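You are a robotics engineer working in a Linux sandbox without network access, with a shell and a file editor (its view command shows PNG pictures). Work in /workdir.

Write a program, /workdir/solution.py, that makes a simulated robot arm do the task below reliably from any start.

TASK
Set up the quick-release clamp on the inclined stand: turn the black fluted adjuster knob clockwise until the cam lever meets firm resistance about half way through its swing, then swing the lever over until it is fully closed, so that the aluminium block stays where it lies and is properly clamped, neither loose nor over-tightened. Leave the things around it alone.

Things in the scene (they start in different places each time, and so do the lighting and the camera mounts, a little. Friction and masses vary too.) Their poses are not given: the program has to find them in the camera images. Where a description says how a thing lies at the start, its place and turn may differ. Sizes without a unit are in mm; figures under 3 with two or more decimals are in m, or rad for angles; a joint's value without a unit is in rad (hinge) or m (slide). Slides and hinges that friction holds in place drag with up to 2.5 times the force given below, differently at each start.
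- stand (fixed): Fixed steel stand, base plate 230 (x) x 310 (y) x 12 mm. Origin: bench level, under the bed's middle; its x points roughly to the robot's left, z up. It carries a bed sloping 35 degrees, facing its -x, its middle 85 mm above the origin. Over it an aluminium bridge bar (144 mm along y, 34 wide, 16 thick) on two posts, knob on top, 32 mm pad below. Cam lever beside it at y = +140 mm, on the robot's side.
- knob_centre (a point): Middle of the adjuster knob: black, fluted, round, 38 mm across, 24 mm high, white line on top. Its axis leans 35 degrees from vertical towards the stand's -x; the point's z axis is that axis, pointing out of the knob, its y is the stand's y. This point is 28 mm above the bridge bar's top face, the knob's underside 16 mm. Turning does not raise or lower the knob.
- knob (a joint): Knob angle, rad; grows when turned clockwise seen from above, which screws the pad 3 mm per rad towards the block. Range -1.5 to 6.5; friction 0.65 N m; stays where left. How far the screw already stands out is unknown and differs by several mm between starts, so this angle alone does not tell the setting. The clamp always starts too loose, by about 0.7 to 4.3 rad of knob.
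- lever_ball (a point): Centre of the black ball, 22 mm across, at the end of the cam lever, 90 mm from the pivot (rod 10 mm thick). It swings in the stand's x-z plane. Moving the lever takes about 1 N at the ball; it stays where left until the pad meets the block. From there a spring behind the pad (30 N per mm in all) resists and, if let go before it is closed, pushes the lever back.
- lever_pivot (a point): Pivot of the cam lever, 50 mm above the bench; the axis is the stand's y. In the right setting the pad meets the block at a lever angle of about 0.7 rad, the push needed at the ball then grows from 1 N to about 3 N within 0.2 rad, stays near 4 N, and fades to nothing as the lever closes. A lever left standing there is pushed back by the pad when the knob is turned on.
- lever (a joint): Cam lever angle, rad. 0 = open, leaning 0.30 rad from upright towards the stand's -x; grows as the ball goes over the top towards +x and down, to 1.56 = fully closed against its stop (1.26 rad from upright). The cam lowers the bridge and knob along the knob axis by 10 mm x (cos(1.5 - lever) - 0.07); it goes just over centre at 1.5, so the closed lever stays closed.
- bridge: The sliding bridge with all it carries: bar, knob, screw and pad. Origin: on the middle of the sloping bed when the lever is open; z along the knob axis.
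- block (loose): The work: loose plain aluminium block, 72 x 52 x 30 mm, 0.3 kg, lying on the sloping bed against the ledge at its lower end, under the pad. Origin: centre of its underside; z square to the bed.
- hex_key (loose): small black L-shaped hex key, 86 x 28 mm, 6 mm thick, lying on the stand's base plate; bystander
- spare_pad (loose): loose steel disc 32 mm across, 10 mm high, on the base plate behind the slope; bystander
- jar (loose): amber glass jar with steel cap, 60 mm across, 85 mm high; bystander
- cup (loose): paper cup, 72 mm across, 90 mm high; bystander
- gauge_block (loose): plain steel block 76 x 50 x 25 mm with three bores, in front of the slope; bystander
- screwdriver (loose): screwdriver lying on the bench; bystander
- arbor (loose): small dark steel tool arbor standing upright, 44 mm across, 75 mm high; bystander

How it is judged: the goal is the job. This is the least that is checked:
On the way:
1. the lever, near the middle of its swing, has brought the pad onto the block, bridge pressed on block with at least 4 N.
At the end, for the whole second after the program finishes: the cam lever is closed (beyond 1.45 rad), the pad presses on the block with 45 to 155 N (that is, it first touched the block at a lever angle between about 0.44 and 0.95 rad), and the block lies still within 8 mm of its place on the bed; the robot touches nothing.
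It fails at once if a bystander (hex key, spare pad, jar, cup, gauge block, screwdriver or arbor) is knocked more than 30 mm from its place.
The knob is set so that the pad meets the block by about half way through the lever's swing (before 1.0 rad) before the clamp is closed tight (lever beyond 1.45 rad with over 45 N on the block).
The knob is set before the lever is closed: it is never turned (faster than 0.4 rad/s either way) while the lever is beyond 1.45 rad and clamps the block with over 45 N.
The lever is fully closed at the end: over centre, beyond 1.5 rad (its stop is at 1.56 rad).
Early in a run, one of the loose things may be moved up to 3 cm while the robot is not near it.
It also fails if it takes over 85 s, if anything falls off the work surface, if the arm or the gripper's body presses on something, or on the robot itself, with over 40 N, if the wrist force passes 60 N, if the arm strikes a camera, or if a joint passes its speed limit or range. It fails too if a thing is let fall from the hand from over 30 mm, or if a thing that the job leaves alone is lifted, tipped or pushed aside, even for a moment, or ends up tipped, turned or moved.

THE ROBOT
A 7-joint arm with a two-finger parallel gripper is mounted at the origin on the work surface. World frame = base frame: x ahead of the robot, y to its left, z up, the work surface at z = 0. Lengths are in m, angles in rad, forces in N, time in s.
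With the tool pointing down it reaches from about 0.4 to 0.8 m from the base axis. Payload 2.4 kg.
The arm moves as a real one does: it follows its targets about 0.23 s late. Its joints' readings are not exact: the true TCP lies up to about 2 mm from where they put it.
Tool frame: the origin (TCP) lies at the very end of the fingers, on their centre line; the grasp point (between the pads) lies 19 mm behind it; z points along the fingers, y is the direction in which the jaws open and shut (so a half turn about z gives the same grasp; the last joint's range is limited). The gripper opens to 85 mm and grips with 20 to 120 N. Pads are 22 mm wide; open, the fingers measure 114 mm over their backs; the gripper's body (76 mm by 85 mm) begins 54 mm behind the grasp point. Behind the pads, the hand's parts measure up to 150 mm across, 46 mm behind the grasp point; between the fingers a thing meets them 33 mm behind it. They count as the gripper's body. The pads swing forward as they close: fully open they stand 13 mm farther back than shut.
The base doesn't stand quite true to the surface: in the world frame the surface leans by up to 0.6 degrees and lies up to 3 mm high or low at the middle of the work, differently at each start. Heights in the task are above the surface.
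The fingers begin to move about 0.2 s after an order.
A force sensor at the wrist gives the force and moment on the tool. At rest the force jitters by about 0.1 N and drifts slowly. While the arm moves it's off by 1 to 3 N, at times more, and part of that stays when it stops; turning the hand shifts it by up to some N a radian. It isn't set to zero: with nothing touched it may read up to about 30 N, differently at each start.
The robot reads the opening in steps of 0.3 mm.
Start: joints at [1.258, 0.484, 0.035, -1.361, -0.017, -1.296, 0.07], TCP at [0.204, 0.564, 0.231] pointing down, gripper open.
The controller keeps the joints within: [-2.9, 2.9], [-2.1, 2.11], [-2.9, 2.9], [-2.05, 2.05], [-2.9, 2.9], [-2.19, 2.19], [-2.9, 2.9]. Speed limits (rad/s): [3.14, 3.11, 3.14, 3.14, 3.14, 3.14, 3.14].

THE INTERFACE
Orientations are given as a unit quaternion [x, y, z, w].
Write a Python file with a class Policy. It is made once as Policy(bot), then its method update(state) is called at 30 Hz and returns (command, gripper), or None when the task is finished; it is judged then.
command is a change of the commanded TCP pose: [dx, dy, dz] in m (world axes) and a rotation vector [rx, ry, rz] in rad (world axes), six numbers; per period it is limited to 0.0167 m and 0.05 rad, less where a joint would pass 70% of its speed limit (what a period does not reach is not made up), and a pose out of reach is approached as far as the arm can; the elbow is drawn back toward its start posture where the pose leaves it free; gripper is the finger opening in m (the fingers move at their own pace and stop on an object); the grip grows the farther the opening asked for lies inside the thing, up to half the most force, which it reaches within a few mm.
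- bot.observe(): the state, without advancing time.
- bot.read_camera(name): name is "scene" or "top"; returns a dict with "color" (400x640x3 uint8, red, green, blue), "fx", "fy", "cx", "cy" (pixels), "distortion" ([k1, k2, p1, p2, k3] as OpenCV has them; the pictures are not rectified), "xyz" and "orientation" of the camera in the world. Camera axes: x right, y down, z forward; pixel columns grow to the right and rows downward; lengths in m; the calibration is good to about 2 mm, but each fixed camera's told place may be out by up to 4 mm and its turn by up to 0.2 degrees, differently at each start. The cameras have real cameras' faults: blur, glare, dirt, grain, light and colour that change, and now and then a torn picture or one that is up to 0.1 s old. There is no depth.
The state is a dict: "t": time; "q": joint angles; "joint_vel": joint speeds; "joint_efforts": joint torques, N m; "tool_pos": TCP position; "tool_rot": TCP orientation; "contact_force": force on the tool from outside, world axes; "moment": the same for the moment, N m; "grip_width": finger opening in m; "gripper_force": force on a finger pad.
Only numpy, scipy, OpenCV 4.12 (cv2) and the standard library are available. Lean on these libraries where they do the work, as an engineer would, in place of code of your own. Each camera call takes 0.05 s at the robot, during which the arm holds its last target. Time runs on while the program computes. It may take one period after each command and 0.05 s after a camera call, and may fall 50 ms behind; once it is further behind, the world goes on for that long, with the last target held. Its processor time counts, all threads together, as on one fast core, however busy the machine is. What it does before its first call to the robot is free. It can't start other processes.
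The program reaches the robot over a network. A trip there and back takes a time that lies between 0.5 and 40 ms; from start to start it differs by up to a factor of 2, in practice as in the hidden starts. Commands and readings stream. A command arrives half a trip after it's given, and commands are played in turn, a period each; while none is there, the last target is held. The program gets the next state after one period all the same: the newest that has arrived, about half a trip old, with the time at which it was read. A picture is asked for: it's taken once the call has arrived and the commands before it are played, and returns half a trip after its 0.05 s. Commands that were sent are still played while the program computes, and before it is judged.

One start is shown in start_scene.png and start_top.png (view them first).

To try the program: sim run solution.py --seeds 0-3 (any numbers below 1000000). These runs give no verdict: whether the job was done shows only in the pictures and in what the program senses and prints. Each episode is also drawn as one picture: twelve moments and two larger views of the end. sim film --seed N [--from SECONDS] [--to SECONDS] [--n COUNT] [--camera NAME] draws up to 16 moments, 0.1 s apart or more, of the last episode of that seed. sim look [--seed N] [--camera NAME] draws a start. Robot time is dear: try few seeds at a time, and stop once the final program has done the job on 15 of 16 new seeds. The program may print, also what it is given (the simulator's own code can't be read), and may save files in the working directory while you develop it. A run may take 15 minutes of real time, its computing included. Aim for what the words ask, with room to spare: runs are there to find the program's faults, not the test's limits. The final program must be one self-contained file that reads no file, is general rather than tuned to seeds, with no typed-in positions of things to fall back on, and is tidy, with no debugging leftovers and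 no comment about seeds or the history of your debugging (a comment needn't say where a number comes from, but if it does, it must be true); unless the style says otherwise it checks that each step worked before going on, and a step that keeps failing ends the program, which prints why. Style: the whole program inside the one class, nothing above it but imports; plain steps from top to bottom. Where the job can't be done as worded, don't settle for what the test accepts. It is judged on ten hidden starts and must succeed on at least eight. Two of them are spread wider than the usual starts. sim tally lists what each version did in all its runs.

View /workdir/start_scene.png

View /workdir/start_top.png

```bash
cd /workdir; ls -la; sim --help; sim run --help; sim look --help; sim film --help; nproc; python3 -c "import matplotlib; print(matplotlib.__version__)"
```

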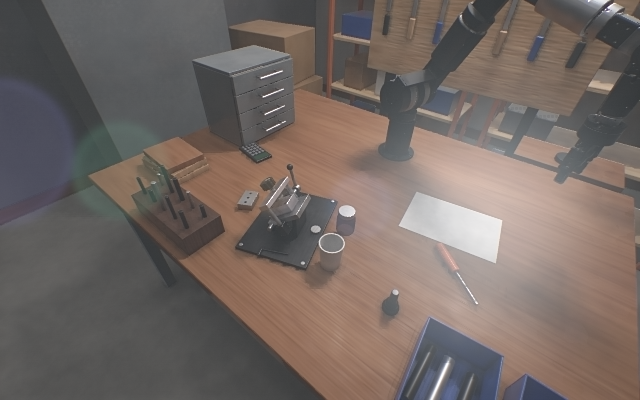

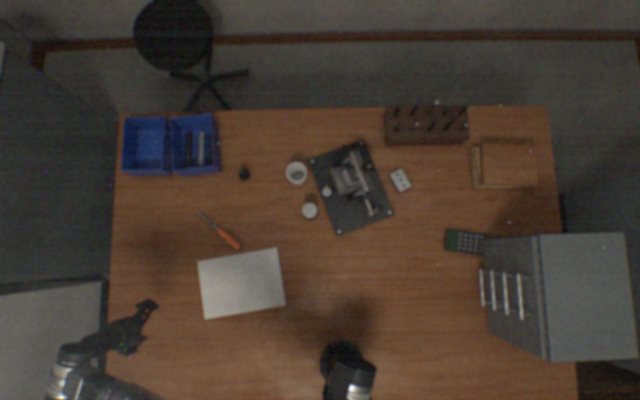

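```text
total 592
drwxr-xr-x  3 agent agent   4096 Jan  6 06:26 .
drwxr-xr-x 23 root  root    4096 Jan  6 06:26 ..
drwxr-xr-x  2 agent agent   4096 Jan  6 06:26 pics
-rw-r--r--  1 agent agent 291509 Jan  1  1970 start_scene.png
-rw-r--r--  1 agent agent 298190 Jan  1  1970 start_top.png
usage: sim [-h] {run,look,film,tally} ...

positional arguments:
  {run,look,film,tally}

options:
  -h, --help            show this help message and exit
usage: sim run [-h] [--seeds SEEDS] [--film] program

positional arguments:
  program

options:
  -h, --help     show this help message and exit
  --seeds SEEDS
  --film
usage: sim look [-h] [--seed SEED] [--camera CAMERA]

options:
  -h, --help       show this help message and exit
  --seed SEED
  --camera CAMERA
usage: sim film [-h] [--seed SEED] [--from START] [--to STOP] [--n N]
                [--camera CAMERA]

options:
  -h, --help       show this help message and exit
  --seed SEED
  --from START
  --to STOP
  --n N
  --camera CAMERA
4
Traceback (most recent call last):
  File "<string>", line 1, in <module>
    import matplotlib; print(matplotlib.__version__)
    ^^^^^^^^^^^^^^^^^
ModuleNotFoundError: No module named 'matplotlib'
```

```bash
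cd /workdir; mkdir -p data; cat > grab.py <<'E'
import numpy as np, pickle, time, os, glob
class Policy:
    def __init__(s, bot):
        s.bot=bot; s.n=0; s.fr=[]
    def update(s, st):
        if s.n==0: print({k:np.round(v,4) for k,v in st.items()})
        s.n+=1
        if s.n<=6:
            s.fr.append((st,s.bot.read_camera('scene'),s.bot.read_camera('top')))
            if s.n==1:
                for c in s.fr[0][1:]: print({k:v for k,v in c.items() if k!='color'})
            return np.zeros(6),0.085
        key='%.5f'%s.fr[0][1]['xyz'][0]
        print(key, st['t'])
        pickle.dump(s.fr,open('/workdir/data/g_%s.pkl'%key,'wb'))
        return None
E
time sim run grab.py --seeds 0-3; ls data pics; sim look --seed 0; sim tally
```

```text
seed 0: ran (2.32 s)
  peaks (forces smoothed over 0.04 s; joint_speed as a share of its limit): {'wrist_N': 0.02, 'joint_speed': 0.0}
  printed:
    {'t': np.float64(0.0), 'q': array([ 1.2577,  0.4855,  0.0354, -1.3619, -0.017 , -1.2965,  0.0701]), 'joint_vel': array([-0.0022, -0.0007, -0.0017,  0.0002,  0.0011,  0.0027,  0.0005]), 'joint_efforts': array([-9.31000e-02, -3.53066e+01, -1.60230e+00,  1.42047e+01,
           -6.34100e-01, -7.30000e-03,  5.13000e-02]), 'tool_pos': array([0.2037, 0.5639, 0.2303]), 'tool_rot': array([ 8.185e-01,  5.746e-01, -8.000e-04,  6.000e-04]), 'contact_force': array([  5.1553,   9.9741, -16.7107]), 'moment': array([ 0.2429, -0.3059, -0.11  ]), 'gripper_force': np.float64(0.0), 'grip_width': np.float64(0.0854)}
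    {'fx': 290.55555555555554, 'fy': 290.55555555555554, 'cx': 319.77777777777777, 'cy': 199.77777777777777, 'distortion': array([0., 0., 0., 0., 0.]), 'xyz': array([1.10860869, 0.42914533, 0.73451756]), 'orientation': array([ 0.41844598,  0.81621418, -0.35165678, -0.18717607])}
    {'fx': 333.7142857142857, 'fy': 333.7142857142857, 'cx': 323.5, 'cy': 205.7857142857143, 'distortion': array([-0.0309,  0.    ,  0.    ,  0.    ,  0.    ]), 'xyz': array([0.39909112, 0.0305982 , 1.24911715]), 'orientation': array([-0.70282385,  0.70717331, -0.05341629,  0.05559895])}
    1.10861 1.0
seed 1: ran (2.24 s)
  peaks (forces smoothed over 0.04 s; joint_speed as a share of its limit): {'wrist_N': 0.02, 'joint_speed': 0.0}
  printed:
    {'t': np.float64(0.0), 'q': array([ 1.2577,  0.4855,  0.0354, -1.3619, -0.017 , -1.2965,  0.0701]), 'joint_vel': array([-0.0018, -0.0001,  0.0026,  0.0018,  0.0015,  0.0021,  0.0013]), 'joint_efforts': array([-3.41700e-01, -3.49767e+01, -1.64300e+00,  1.43208e+01,
           -5.98300e-01,  3.19000e-02,  5.04000e-02]), 'tool_pos': array([0.2037, 0.5639, 0.2303]), 'tool_rot': array([ 8.185e-01,  5.746e-01, -8.000e-04,  6.000e-04]), 'contact_force': array([ 1.5034, -9.4618, -4.3078]), 'moment': array([-0.1012,  0.0255, -0.112 ]), 'gripper_force': np.float64(0.0), 'grip_width': np.float64(0.0854)}
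    {'fx': 290.55555555555554, 'fy': 290.55555555555554, 'cx': 319.77777777777777, 'cy': 199.77777777777777, 'distortion': array([0., 0., 0., 0., 0.]), 'xyz': array([1.11612282, 0.41160755, 0.68848385]), 'orientation': array([ 0.43323786,  0.80266554, -0.35800688, -0.19965989])}
    {'fx': 333.7142857142857, 'fy': 333.7142857142857, 'cx': 323.5, 'cy': 205.7857142857143, 'distortion': array([-0.0309,  0.    ,  0.    ,  0.    ,  0.    ]), 'xyz': array([0.39436188, 0.04806465, 1.2704764 ]), 'orientation': array([-0.69784267,  0.71206472, -0.05453177,  0.05482447])}
    1.11612 0.9333
seed 2: ran (2.26 s)
  peaks (forces smoothed over 0.04 s; joint_speed as a share of its limit): {'wrist_N': 0.02, 'joint_speed': 0.0}
  printed:
    {'t': np.float64(0.0), 'q': array([ 1.2577,  0.4845,  0.0354, -1.3619, -0.017 , -1.2965,  0.0701]), 'joint_vel': array([ 0.0014,  0.0006,  0.0013, -0.002 ,  0.001 ,  0.0015,  0.0005]), 'joint_efforts': array([-3.53000e-02, -3.94860e+01, -1.64080e+00,  1.42038e+01,
           -6.15600e-01, -5.40000e-03, -8.90000e-03]), 'tool_pos': array([0.2037, 0.564 , 0.2309]), 'tool_rot': array([ 8.184e-01,  5.746e-01, -4.000e-04,  3.000e-04]), 'contact_force': array([ -0.3849,  -3.644 , -14.3283]), 'moment': array([ 0.1269,  0.1995, -0.0558]), 'gripper_force': np.float64(0.0), 'grip_width': np.float64(0.0854)}
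    {'fx': 290.55555555555554, 'fy': 290.55555555555554, 'cx': 319.77777777777777, 'cy': 199.77777777777777, 'distortion': array([0., 0., 0., 0., 0.]), 'xyz': array([1.12716053, 0.43278434, 0.72063116]), 'orientation': array([ 0.42299085,  0.81030705, -0.36309505, -0.18067432])}
    {'fx': 333.7142857142857, 'fy': 333.7142857142857, 'cx': 323.5, 'cy': 205.7857142857143, 'distortion': array([-0.0309,  0.    ,  0.    ,  0.    ,  0.    ]), 'xyz': array([0.3912815 , 0.05645648, 1.27139786]), 'orientation': array([ 0.710587  , -0.69902723,  0.06319231, -0.04933338])}
    1.12716 0.9417
seed 3: ran (2.26 s)
  peaks (forces smoothed over 0.04 s; joint_speed as a share of its limit): {'wrist_N': 0.02, 'joint_speed': 0.0}
  printed:
    {'t': np.float64(0.0), 'q': array([ 1.2577,  0.4855,  0.0354, -1.3619, -0.017 , -1.2965,  0.0701]), 'joint_vel': array([ 0.0002,  0.001 , -0.0005, -0.0012,  0.0001, -0.0013, -0.0004]), 'joint_efforts': array([ 3.31600e-01, -3.52961e+01, -1.47050e+00,  1.41491e+01,
           -5.98500e-01,  2.70000e-02,  6.21000e-02]), 'tool_pos': array([0.2037, 0.5639, 0.2303]), 'tool_rot': array([ 8.185e-01,  5.745e-01, -8.000e-04,  6.000e-04]), 'contact_force': array([ 4.6936, -0.0405,  0.3961]), 'moment': array([-0.0007, -0.0658, -0.0391]), 'gripper_force': np.float64(0.0), 'grip_width': np.float64(0.0854)}
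    {'fx': 290.55555555555554, 'fy': 290.55555555555554, 'cx': 319.77777777777777, 'cy': 199.77777777777777, 'distortion': array([0., 0., 0., 0., 0.]), 'xyz': array([1.11984919, 0.41980698, 0.72291593]), 'orientation': array([ 0.42758983,  0.81089575, -0.3556921 , -0.18192896])}
    {'fx': 333.7142857142857, 'fy': 333.7142857142857, 'cx': 323.5, 'cy': 205.7857142857143, 'distortion': array([-0.0309,  0.    ,  0.    ,  0.    ,  0.    ]), 'xyz': array([0.39416127, 0.04469727, 1.26951364]), 'orientation': array([ 0.71329901, -0.69742094,  0.04439815, -0.05326679])}
    1.11985 0.95
seed 0 drawn, picture: /workdir/pics/film_4_0.png
seed 1 drawn, picture: /workdir/pics/film_4_1.png
seed 2 drawn, picture: /workdir/pics/film_4_2.png
seed 3 drawn, picture: /workdir/pics/film_4_3.png
4 run
data:
g_1.10861.pkl
g_1.11612.pkl
g_1.11985.pkl
g_1.12716.pkl

pics:
film_4_0.png
film_4_1.png
film_4_2.png
film_4_3.png
picture: /workdir/pics/look_1.png
version 1, grab.py: 4 runs, on seeds 0-3; peak wrist force 0 N, highest fall 0 mm, largest shift of a thing to be left alone 0 mm
The program as it stands hasn't run.

real	0m33.295s
user	0m0.063s
sys	0m0.029s
```

```bash
cd /workdir; cat > crop.py <<'E'
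import pickle,glob,cv2,numpy as np
from scipy.spatial.transform import Rotation as R
rows=[]
for f in sorted(glob.glob('data/g_*.pkl')):
    fr=pickle.load(open(f,'rb')); row=[]
    for k in (1,2):
        c=fr[0][k]; im=np.median([x[k]['color'] for x in fr],0).astype(np.uint8)
        p=R.from_quat(c['orientation']).inv().apply(np.array([.62,-.03,.06])-c['xyz'])
        u=int(c['fx']*p[0]/p[2]+c['cx']);v=int(c['fy']*p[1]/p[2]+c['cy'])
        row.append(cv2.resize(im[v-75:v+75,u-90:u+90,::-1],None,fx=5,fy=5,interpolation=cv2.INTER_CUBIC))
    rows.append(np.hstack(row))
cv2.imwrite('a.png',np.vstack(rows[:2]));cv2.imwrite('b.png',np.vstack(rows[2:4]))
E
python3 crop.py
```

View /workdir/a.png

View /workdir/b.png

View /workdir/pics/film_4_0.png

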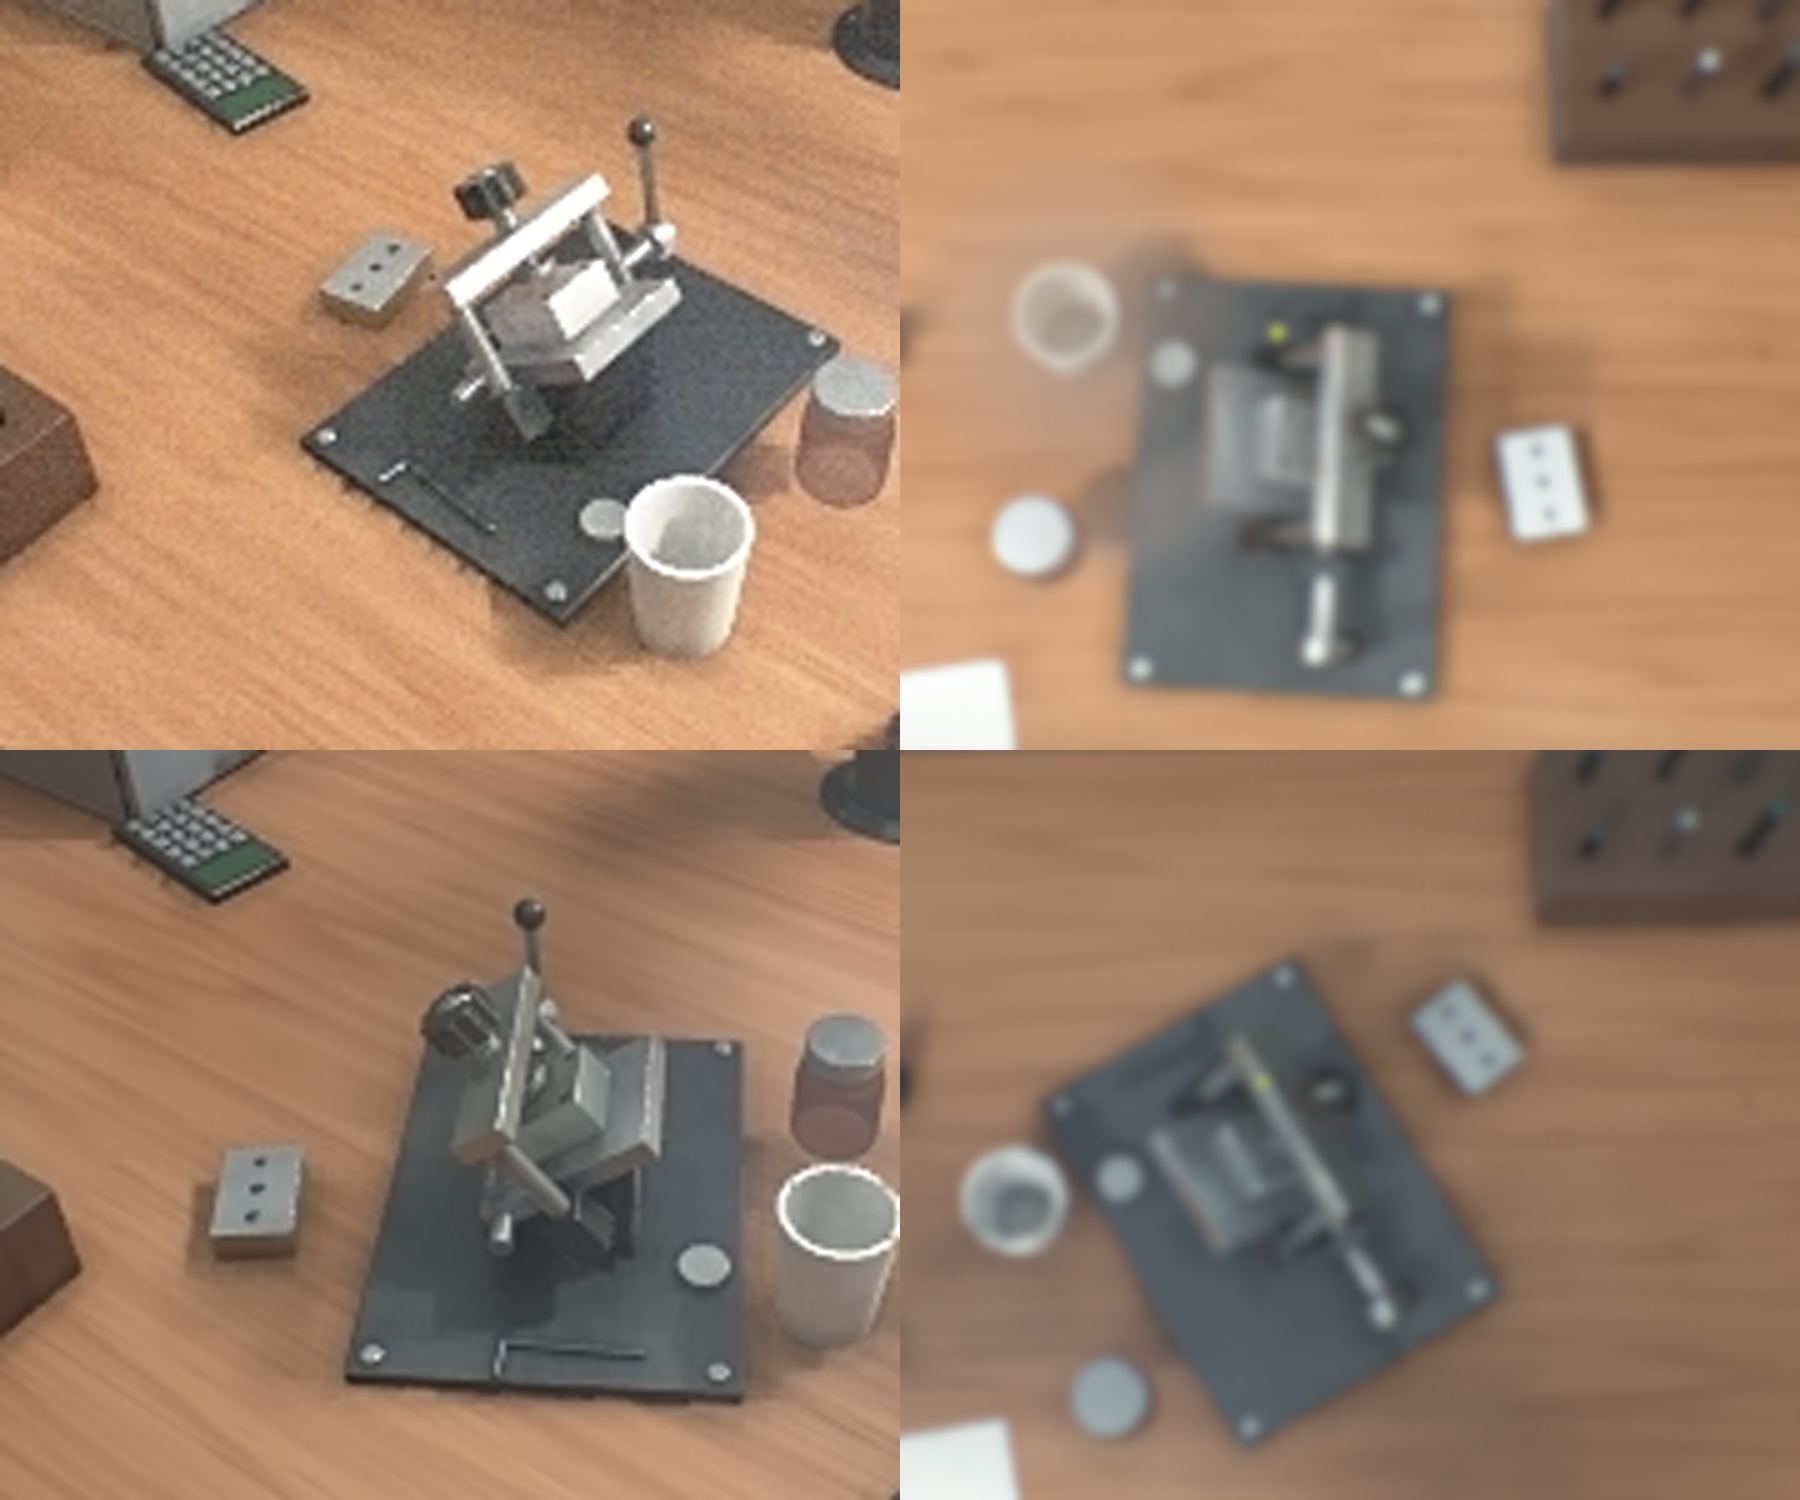

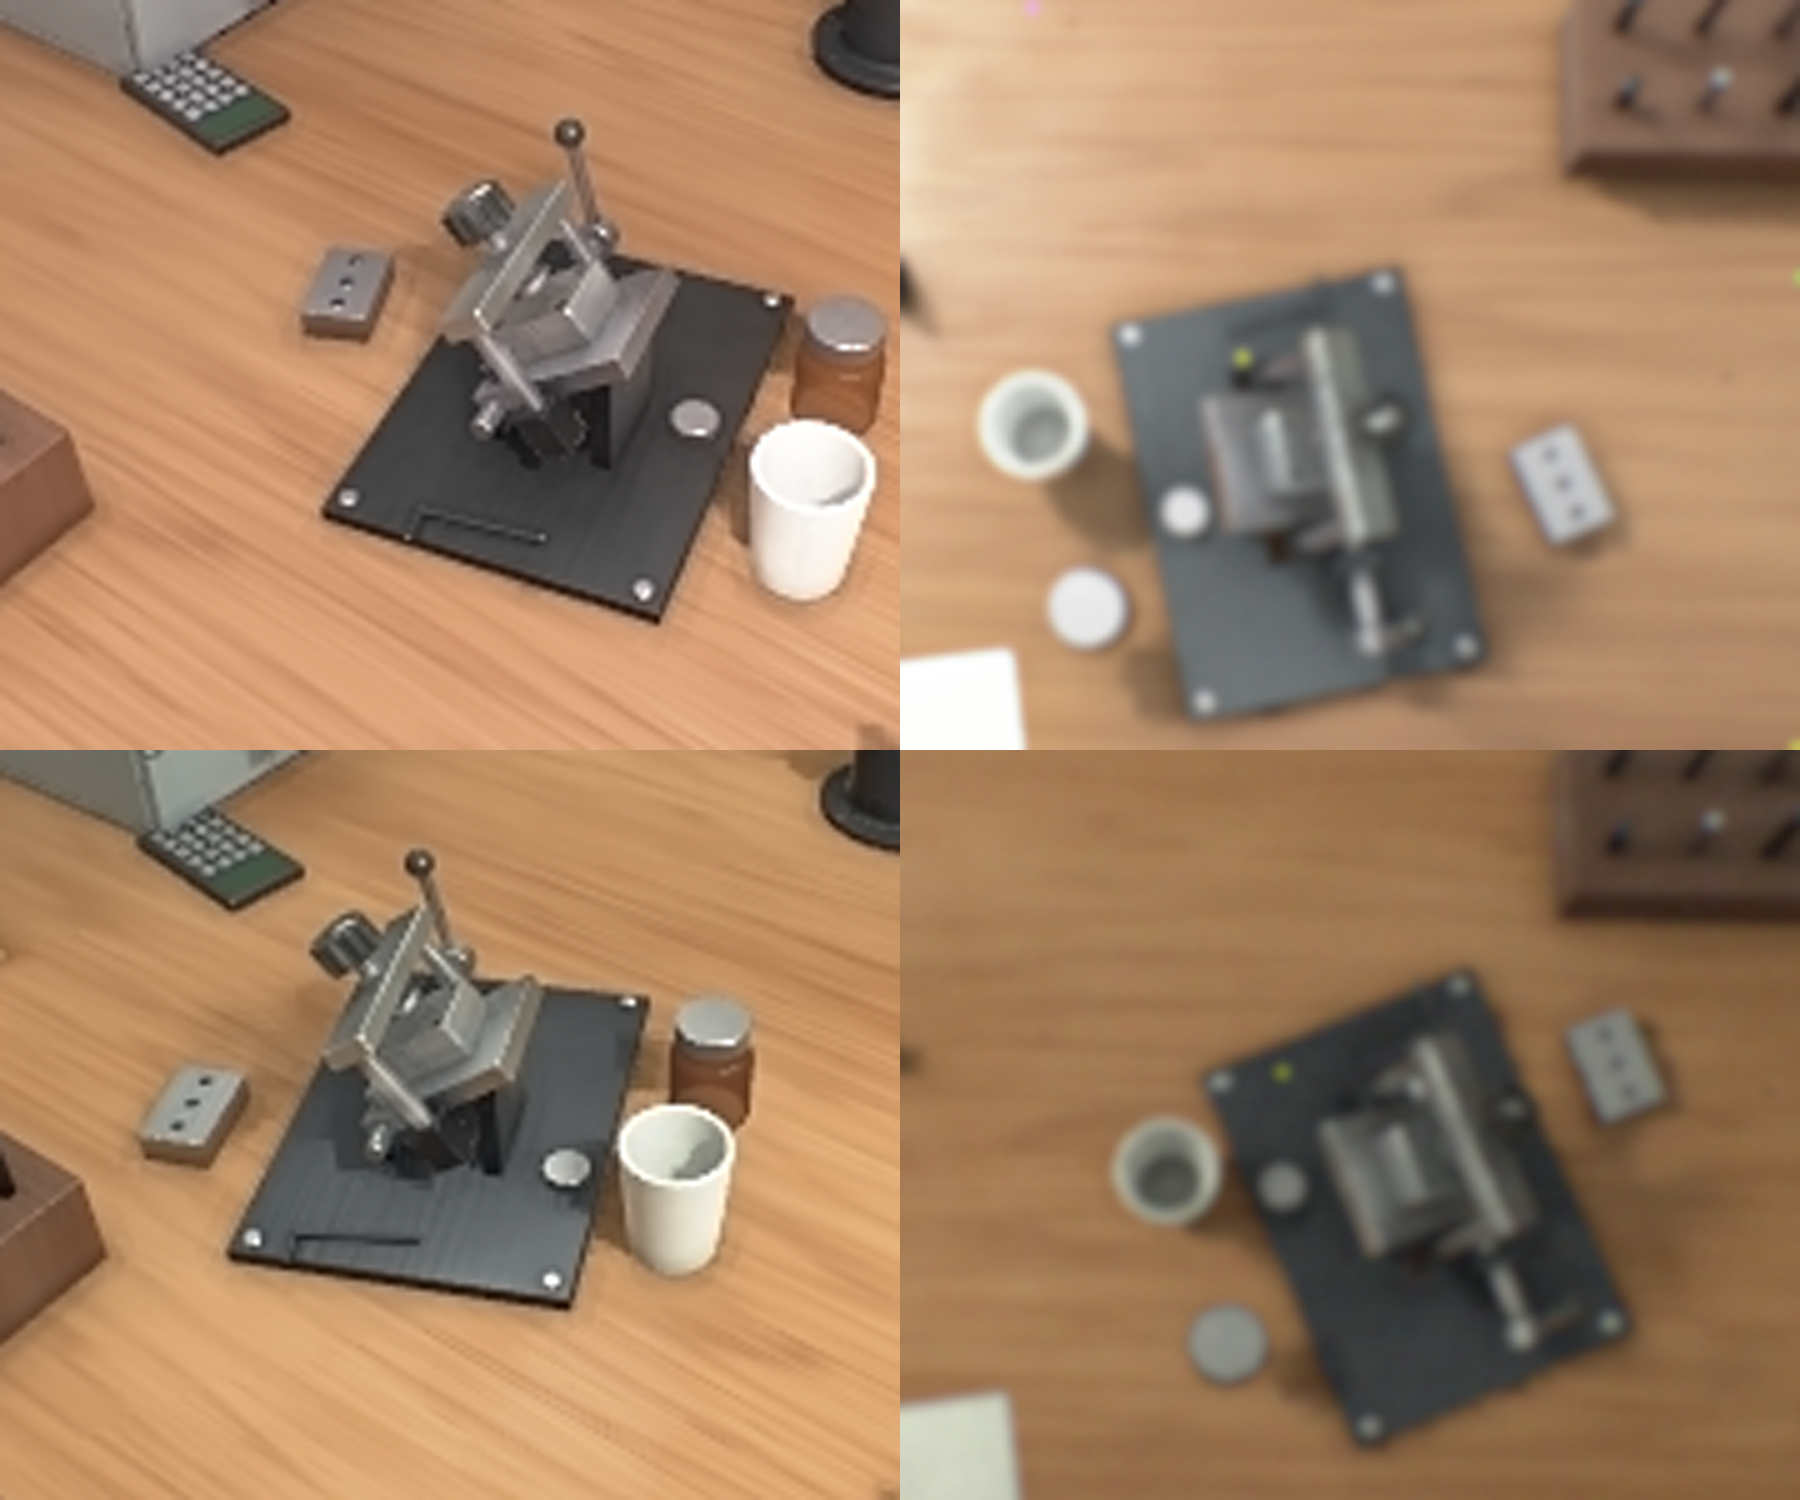

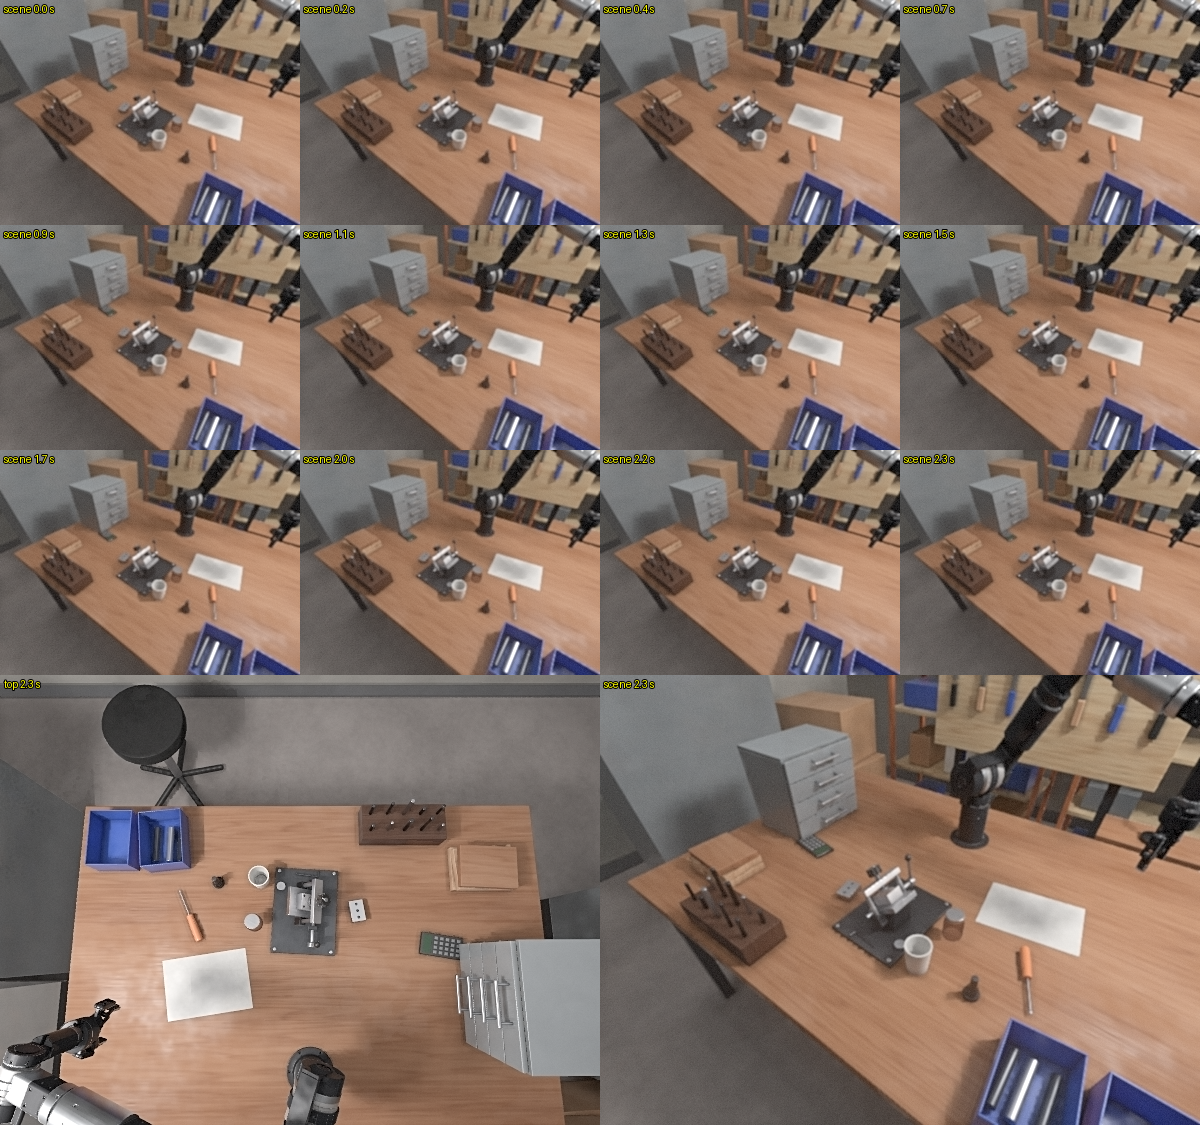

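```bash
cd /workdir; sim run grab.py --seeds 4-9 | grep -c ran; cat > vis.py <<'E'
import pickle,glob,cv2,numpy as np
from scipy.spatial.transform import Rotation as R
from scipy.optimize import least_squares
def project(c,P):
    p=R.from_quat(c['orientation']).inv().apply(np.reshape(P,(-1,3))-c['xyz'])
    x=p[:,:2]/p[:,2:]; x=x*(1+c['distortion'][0]*(x**2).sum(1,keepdims=True))
    return x*[c['fx'],c['fy']]+[c['cx'],c['cy']]
def load(f):
    fr=pickle.load(open(f,'rb'))
    return [dict(fr[0][k],color=np.median([x[k]['color'] for x in fr],0).astype(np.float32)) for k in (1,2)]
def coarse(top):
    s=.004; xs=np.arange(.2,1.0,s); ys=np.arange(-.55,.55,s)
    X,Y=np.meshgrid(xs,ys); uv=project(top,np.dstack([X,Y,0*X+.012])).reshape(*X.shape,2).astype(np.float32)
    im=cv2.remap(top['color'],uv,None,cv2.INTER_LINEAR)
    w=(im[...,0]-im[...,2])/(im.sum(2)+30)
    g=np.arange(-55,56)*s; gx,gy=np.meshgrid(g,g); best=(-1,)
    for a in np.radians(np.arange(20,161,3)):
        u=gx*np.cos(a)+gy*np.sin(a); v=-gx*np.sin(a)+gy*np.cos(a)
        d=np.maximum(abs(u)-.115,abs(v)-.155)
        ins=d<0; ring=(d>0)&(d<.02)
        T=(ring/ring.sum()-ins/ins.sum()*.5-.5*(ins&(d>-.02))/(ins&(d>-.02)).sum()).astype(np.float32)
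        r=cv2.matchTemplate(w,T,cv2.TM_CCORR); _,m,_,l=cv2.minMaxLoc(r)
        if m>best[0]: best=(m,xs[l[0]+55],ys[l[1]+55],a)
    return best
def W(pose,P): return R.from_euler('z',pose[3]).apply(P)+pose[:3]
def blob(c,uv,sign,rad,sig):
    g=c['color'].mean(2); d=sign*(cv2.GaussianBlur(g,(0,0),sig)-cv2.GaussianBlur(g,(0,0),sig*2))
    p=cv2.resize(cv2.getRectSubPix(d,(2*rad+1,2*rad+1),tuple(uv)),None,fx=9,fy=9,interpolation=cv2.INTER_LANCZOS4)
    _,m,_,l=cv2.minMaxLoc(p); return uv+(np.array(l)-4)/9-rad,m
if __name__=='__main__':
  tiles=[];D=[]
  for f in sorted(glob.glob('data/g_*.pkl')):
    sc,top=load(f); m,x,y,a=coarse(top); pose=np.array([x,y,0,a]); print(f,round(m,3),x,y,np.degrees(a))
    B=np.array([[i*.1,j*.14,.015] for i in(-1,1) for j in (-1,1)])
    obs=[[blob(c,u,1,3,1.1) for u in project(c,W(pose,B))] for c in (sc,top)]
    print([[ (np.round(o[0]-u,1).tolist(),round(o[1])) for o,u in zip(ob,project(c,W(pose,B)))] for c,ob in zip((sc,top),obs)])
    ball=blob(sc,project(sc,W(pose,[-.06,.12,.136]))[0],-1,7,2.2)
    knob=blob(sc,project(sc,W(pose,[-.06,-.02,.17]))[0],-1,7,3.5)
    D.append((sc,top,pose,obs,ball,knob))
    c0=project(sc,W(pose,[0,0,.06]))[0].astype(int)-[60,60]
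    t=cv2.resize(sc['color'][c0[1]:c0[1]+120,c0[0]:c0[0]+120,::-1].astype(np.uint8),None,fx=4,fy=4,interpolation=cv2.INTER_CUBIC)
    for o in obs[0]+[ball,knob]: cv2.circle(t,tuple(((o[0]-c0)*4+1.5).astype(int).tolist()),3,(0,255,0),1)
    tiles.append(t)
  pickle.dump(D,open('data/D.pk','wb'))
  while len(tiles)%4: tiles.append(tiles[0]*0)
  cv2.imwrite('a.png',np.vstack([np.hstack(tiles[i:i+4]) for i in range(0,len(tiles),4)]))
E
python3 vis.py
```

View /workdir/a.png

```text
6
data/g_1.10000.pkl 0.136 0.6920000000000004 0.08200000000000052 95.0
[[([-0.7, 0.3], 34), ([-3.3, 0.6], 8), ([-0.8, 0.3], 33), ([0.3, -0.9], 17)], [([0.3, -1.0], 27), ([0.2, 0.2], 23), ([0.1, -1.1], 23), ([0.6, 0.2], 29)]]
data/g_1.10861.pkl 0.139 0.5520000000000003 0.01800000000000046 86.0
[[([0.6, -1.8], 34), ([1.7, -1.1], 28), ([0.9, -3.2], 35), ([0.9, -3.3], 20)], [([-0.1, -0.7], 17), ([0.2, 0.4], 27), ([0.0, -0.3], 8), ([0.6, 1.0], 23)]]
data/g_1.11399.pkl 0.133 0.5560000000000003 -0.013999999999999568 98.0
[[([-1.1, 1.0], 52), ([-1.2, -1.0], 26), ([-1.7, 1.0], 45), ([0.2, 0.7], 24)], [([-0.2, 0.2], 19), ([-1.1, 0.9], 25), ([0.3, -0.8], 12), ([-0.8, 0.2], 20)]]
data/g_1.11482.pkl 0.17 0.5200000000000002 -0.07399999999999962 119.0
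[[([-0.2, 1.6], 44), ([0.3, 0.1], 22), ([0.1, 1.1], 51), ([0.0, -0.8], 26)], [([-0.8, -0.4], 18), ([0.1, 0.2], 22), ([-0.4, -0.2], 23), ([0.3, 0.6], 23)]]
data/g_1.11612.pkl 0.143 0.5760000000000003 0.034000000000000474 119.0
[[([-2.4, 2.4], 33), ([2.2, -3.3], 2), ([-2.6, 1.7], 30), ([-3.2, -0.1], 10)], [([-0.7, -0.7], 11), ([0.3, -0.6], 13), ([0.1, -0.3], 6), ([1.0, -0.2], 12)]]
data/g_1.11985.pkl 0.145 0.5440000000000003 0.010000000000000453 104.0
[[([0.2, 1.3], 42), ([-3.2, 1.6], 22), ([0.0, 2.0], 50), ([1.3, 1.7], 26)], [([-0.2, -0.2], 18), ([-1.2, 0.8], 21), ([0.0, -1.3], 26), ([-1.1, 0.0], 26)]]
data/g_1.12195.pkl 0.121 0.6520000000000004 -0.05799999999999961 116.00000000000001
[[([2.2, 1.6], 53), ([-1.4, 0.4], 40), ([3.1, 0.4], 58), ([0.9, -0.9], 27)], [([-1.8, -0.7], 25), ([-0.1, -1.0], 26), ([-1.0, -0.1], 24), ([0.4, -0.2], 28)]]
data/g_1.12716.pkl 0.176 0.5720000000000003 -0.07799999999999963 113.0
[[([2.1, 1.4], 48), ([-0.7, -0.7], 20), ([1.9, 0.2], 48), ([1.0, -0.4], 20)], [([-1.0, -0.4], 9), ([0.1, -0.1], 18), ([-0.7, -0.1], 14), ([1.0, 0.3], 15)]]
data/g_1.12900.pkl 0.16 0.5600000000000003 0.08200000000000052 89.0
[[([0.1, 0.2], 40), ([-3.4, -3.3], 10), ([0.2, 0.1], 44), ([0.2, 3.3], 21)], [([-0.3, 0.0], 17), ([-0.2, 1.0], 18), ([0.2, 0.1], 16), ([0.0, 0.8], 17)]]
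data/g_1.14303.pkl 0.157 0.5960000000000003 0.11800000000000055 116.00000000000001
[[([-1.9, 3.3], 13), ([-2.4, 3.3], 24), ([1.1, 1.2], 59), ([-1.6, -0.7], 31)], [([-1.1, -0.1], 12), ([1.2, -0.1], 16), ([-0.1, 1.0], 13), ([2.0, 0.9], 16)]]
```

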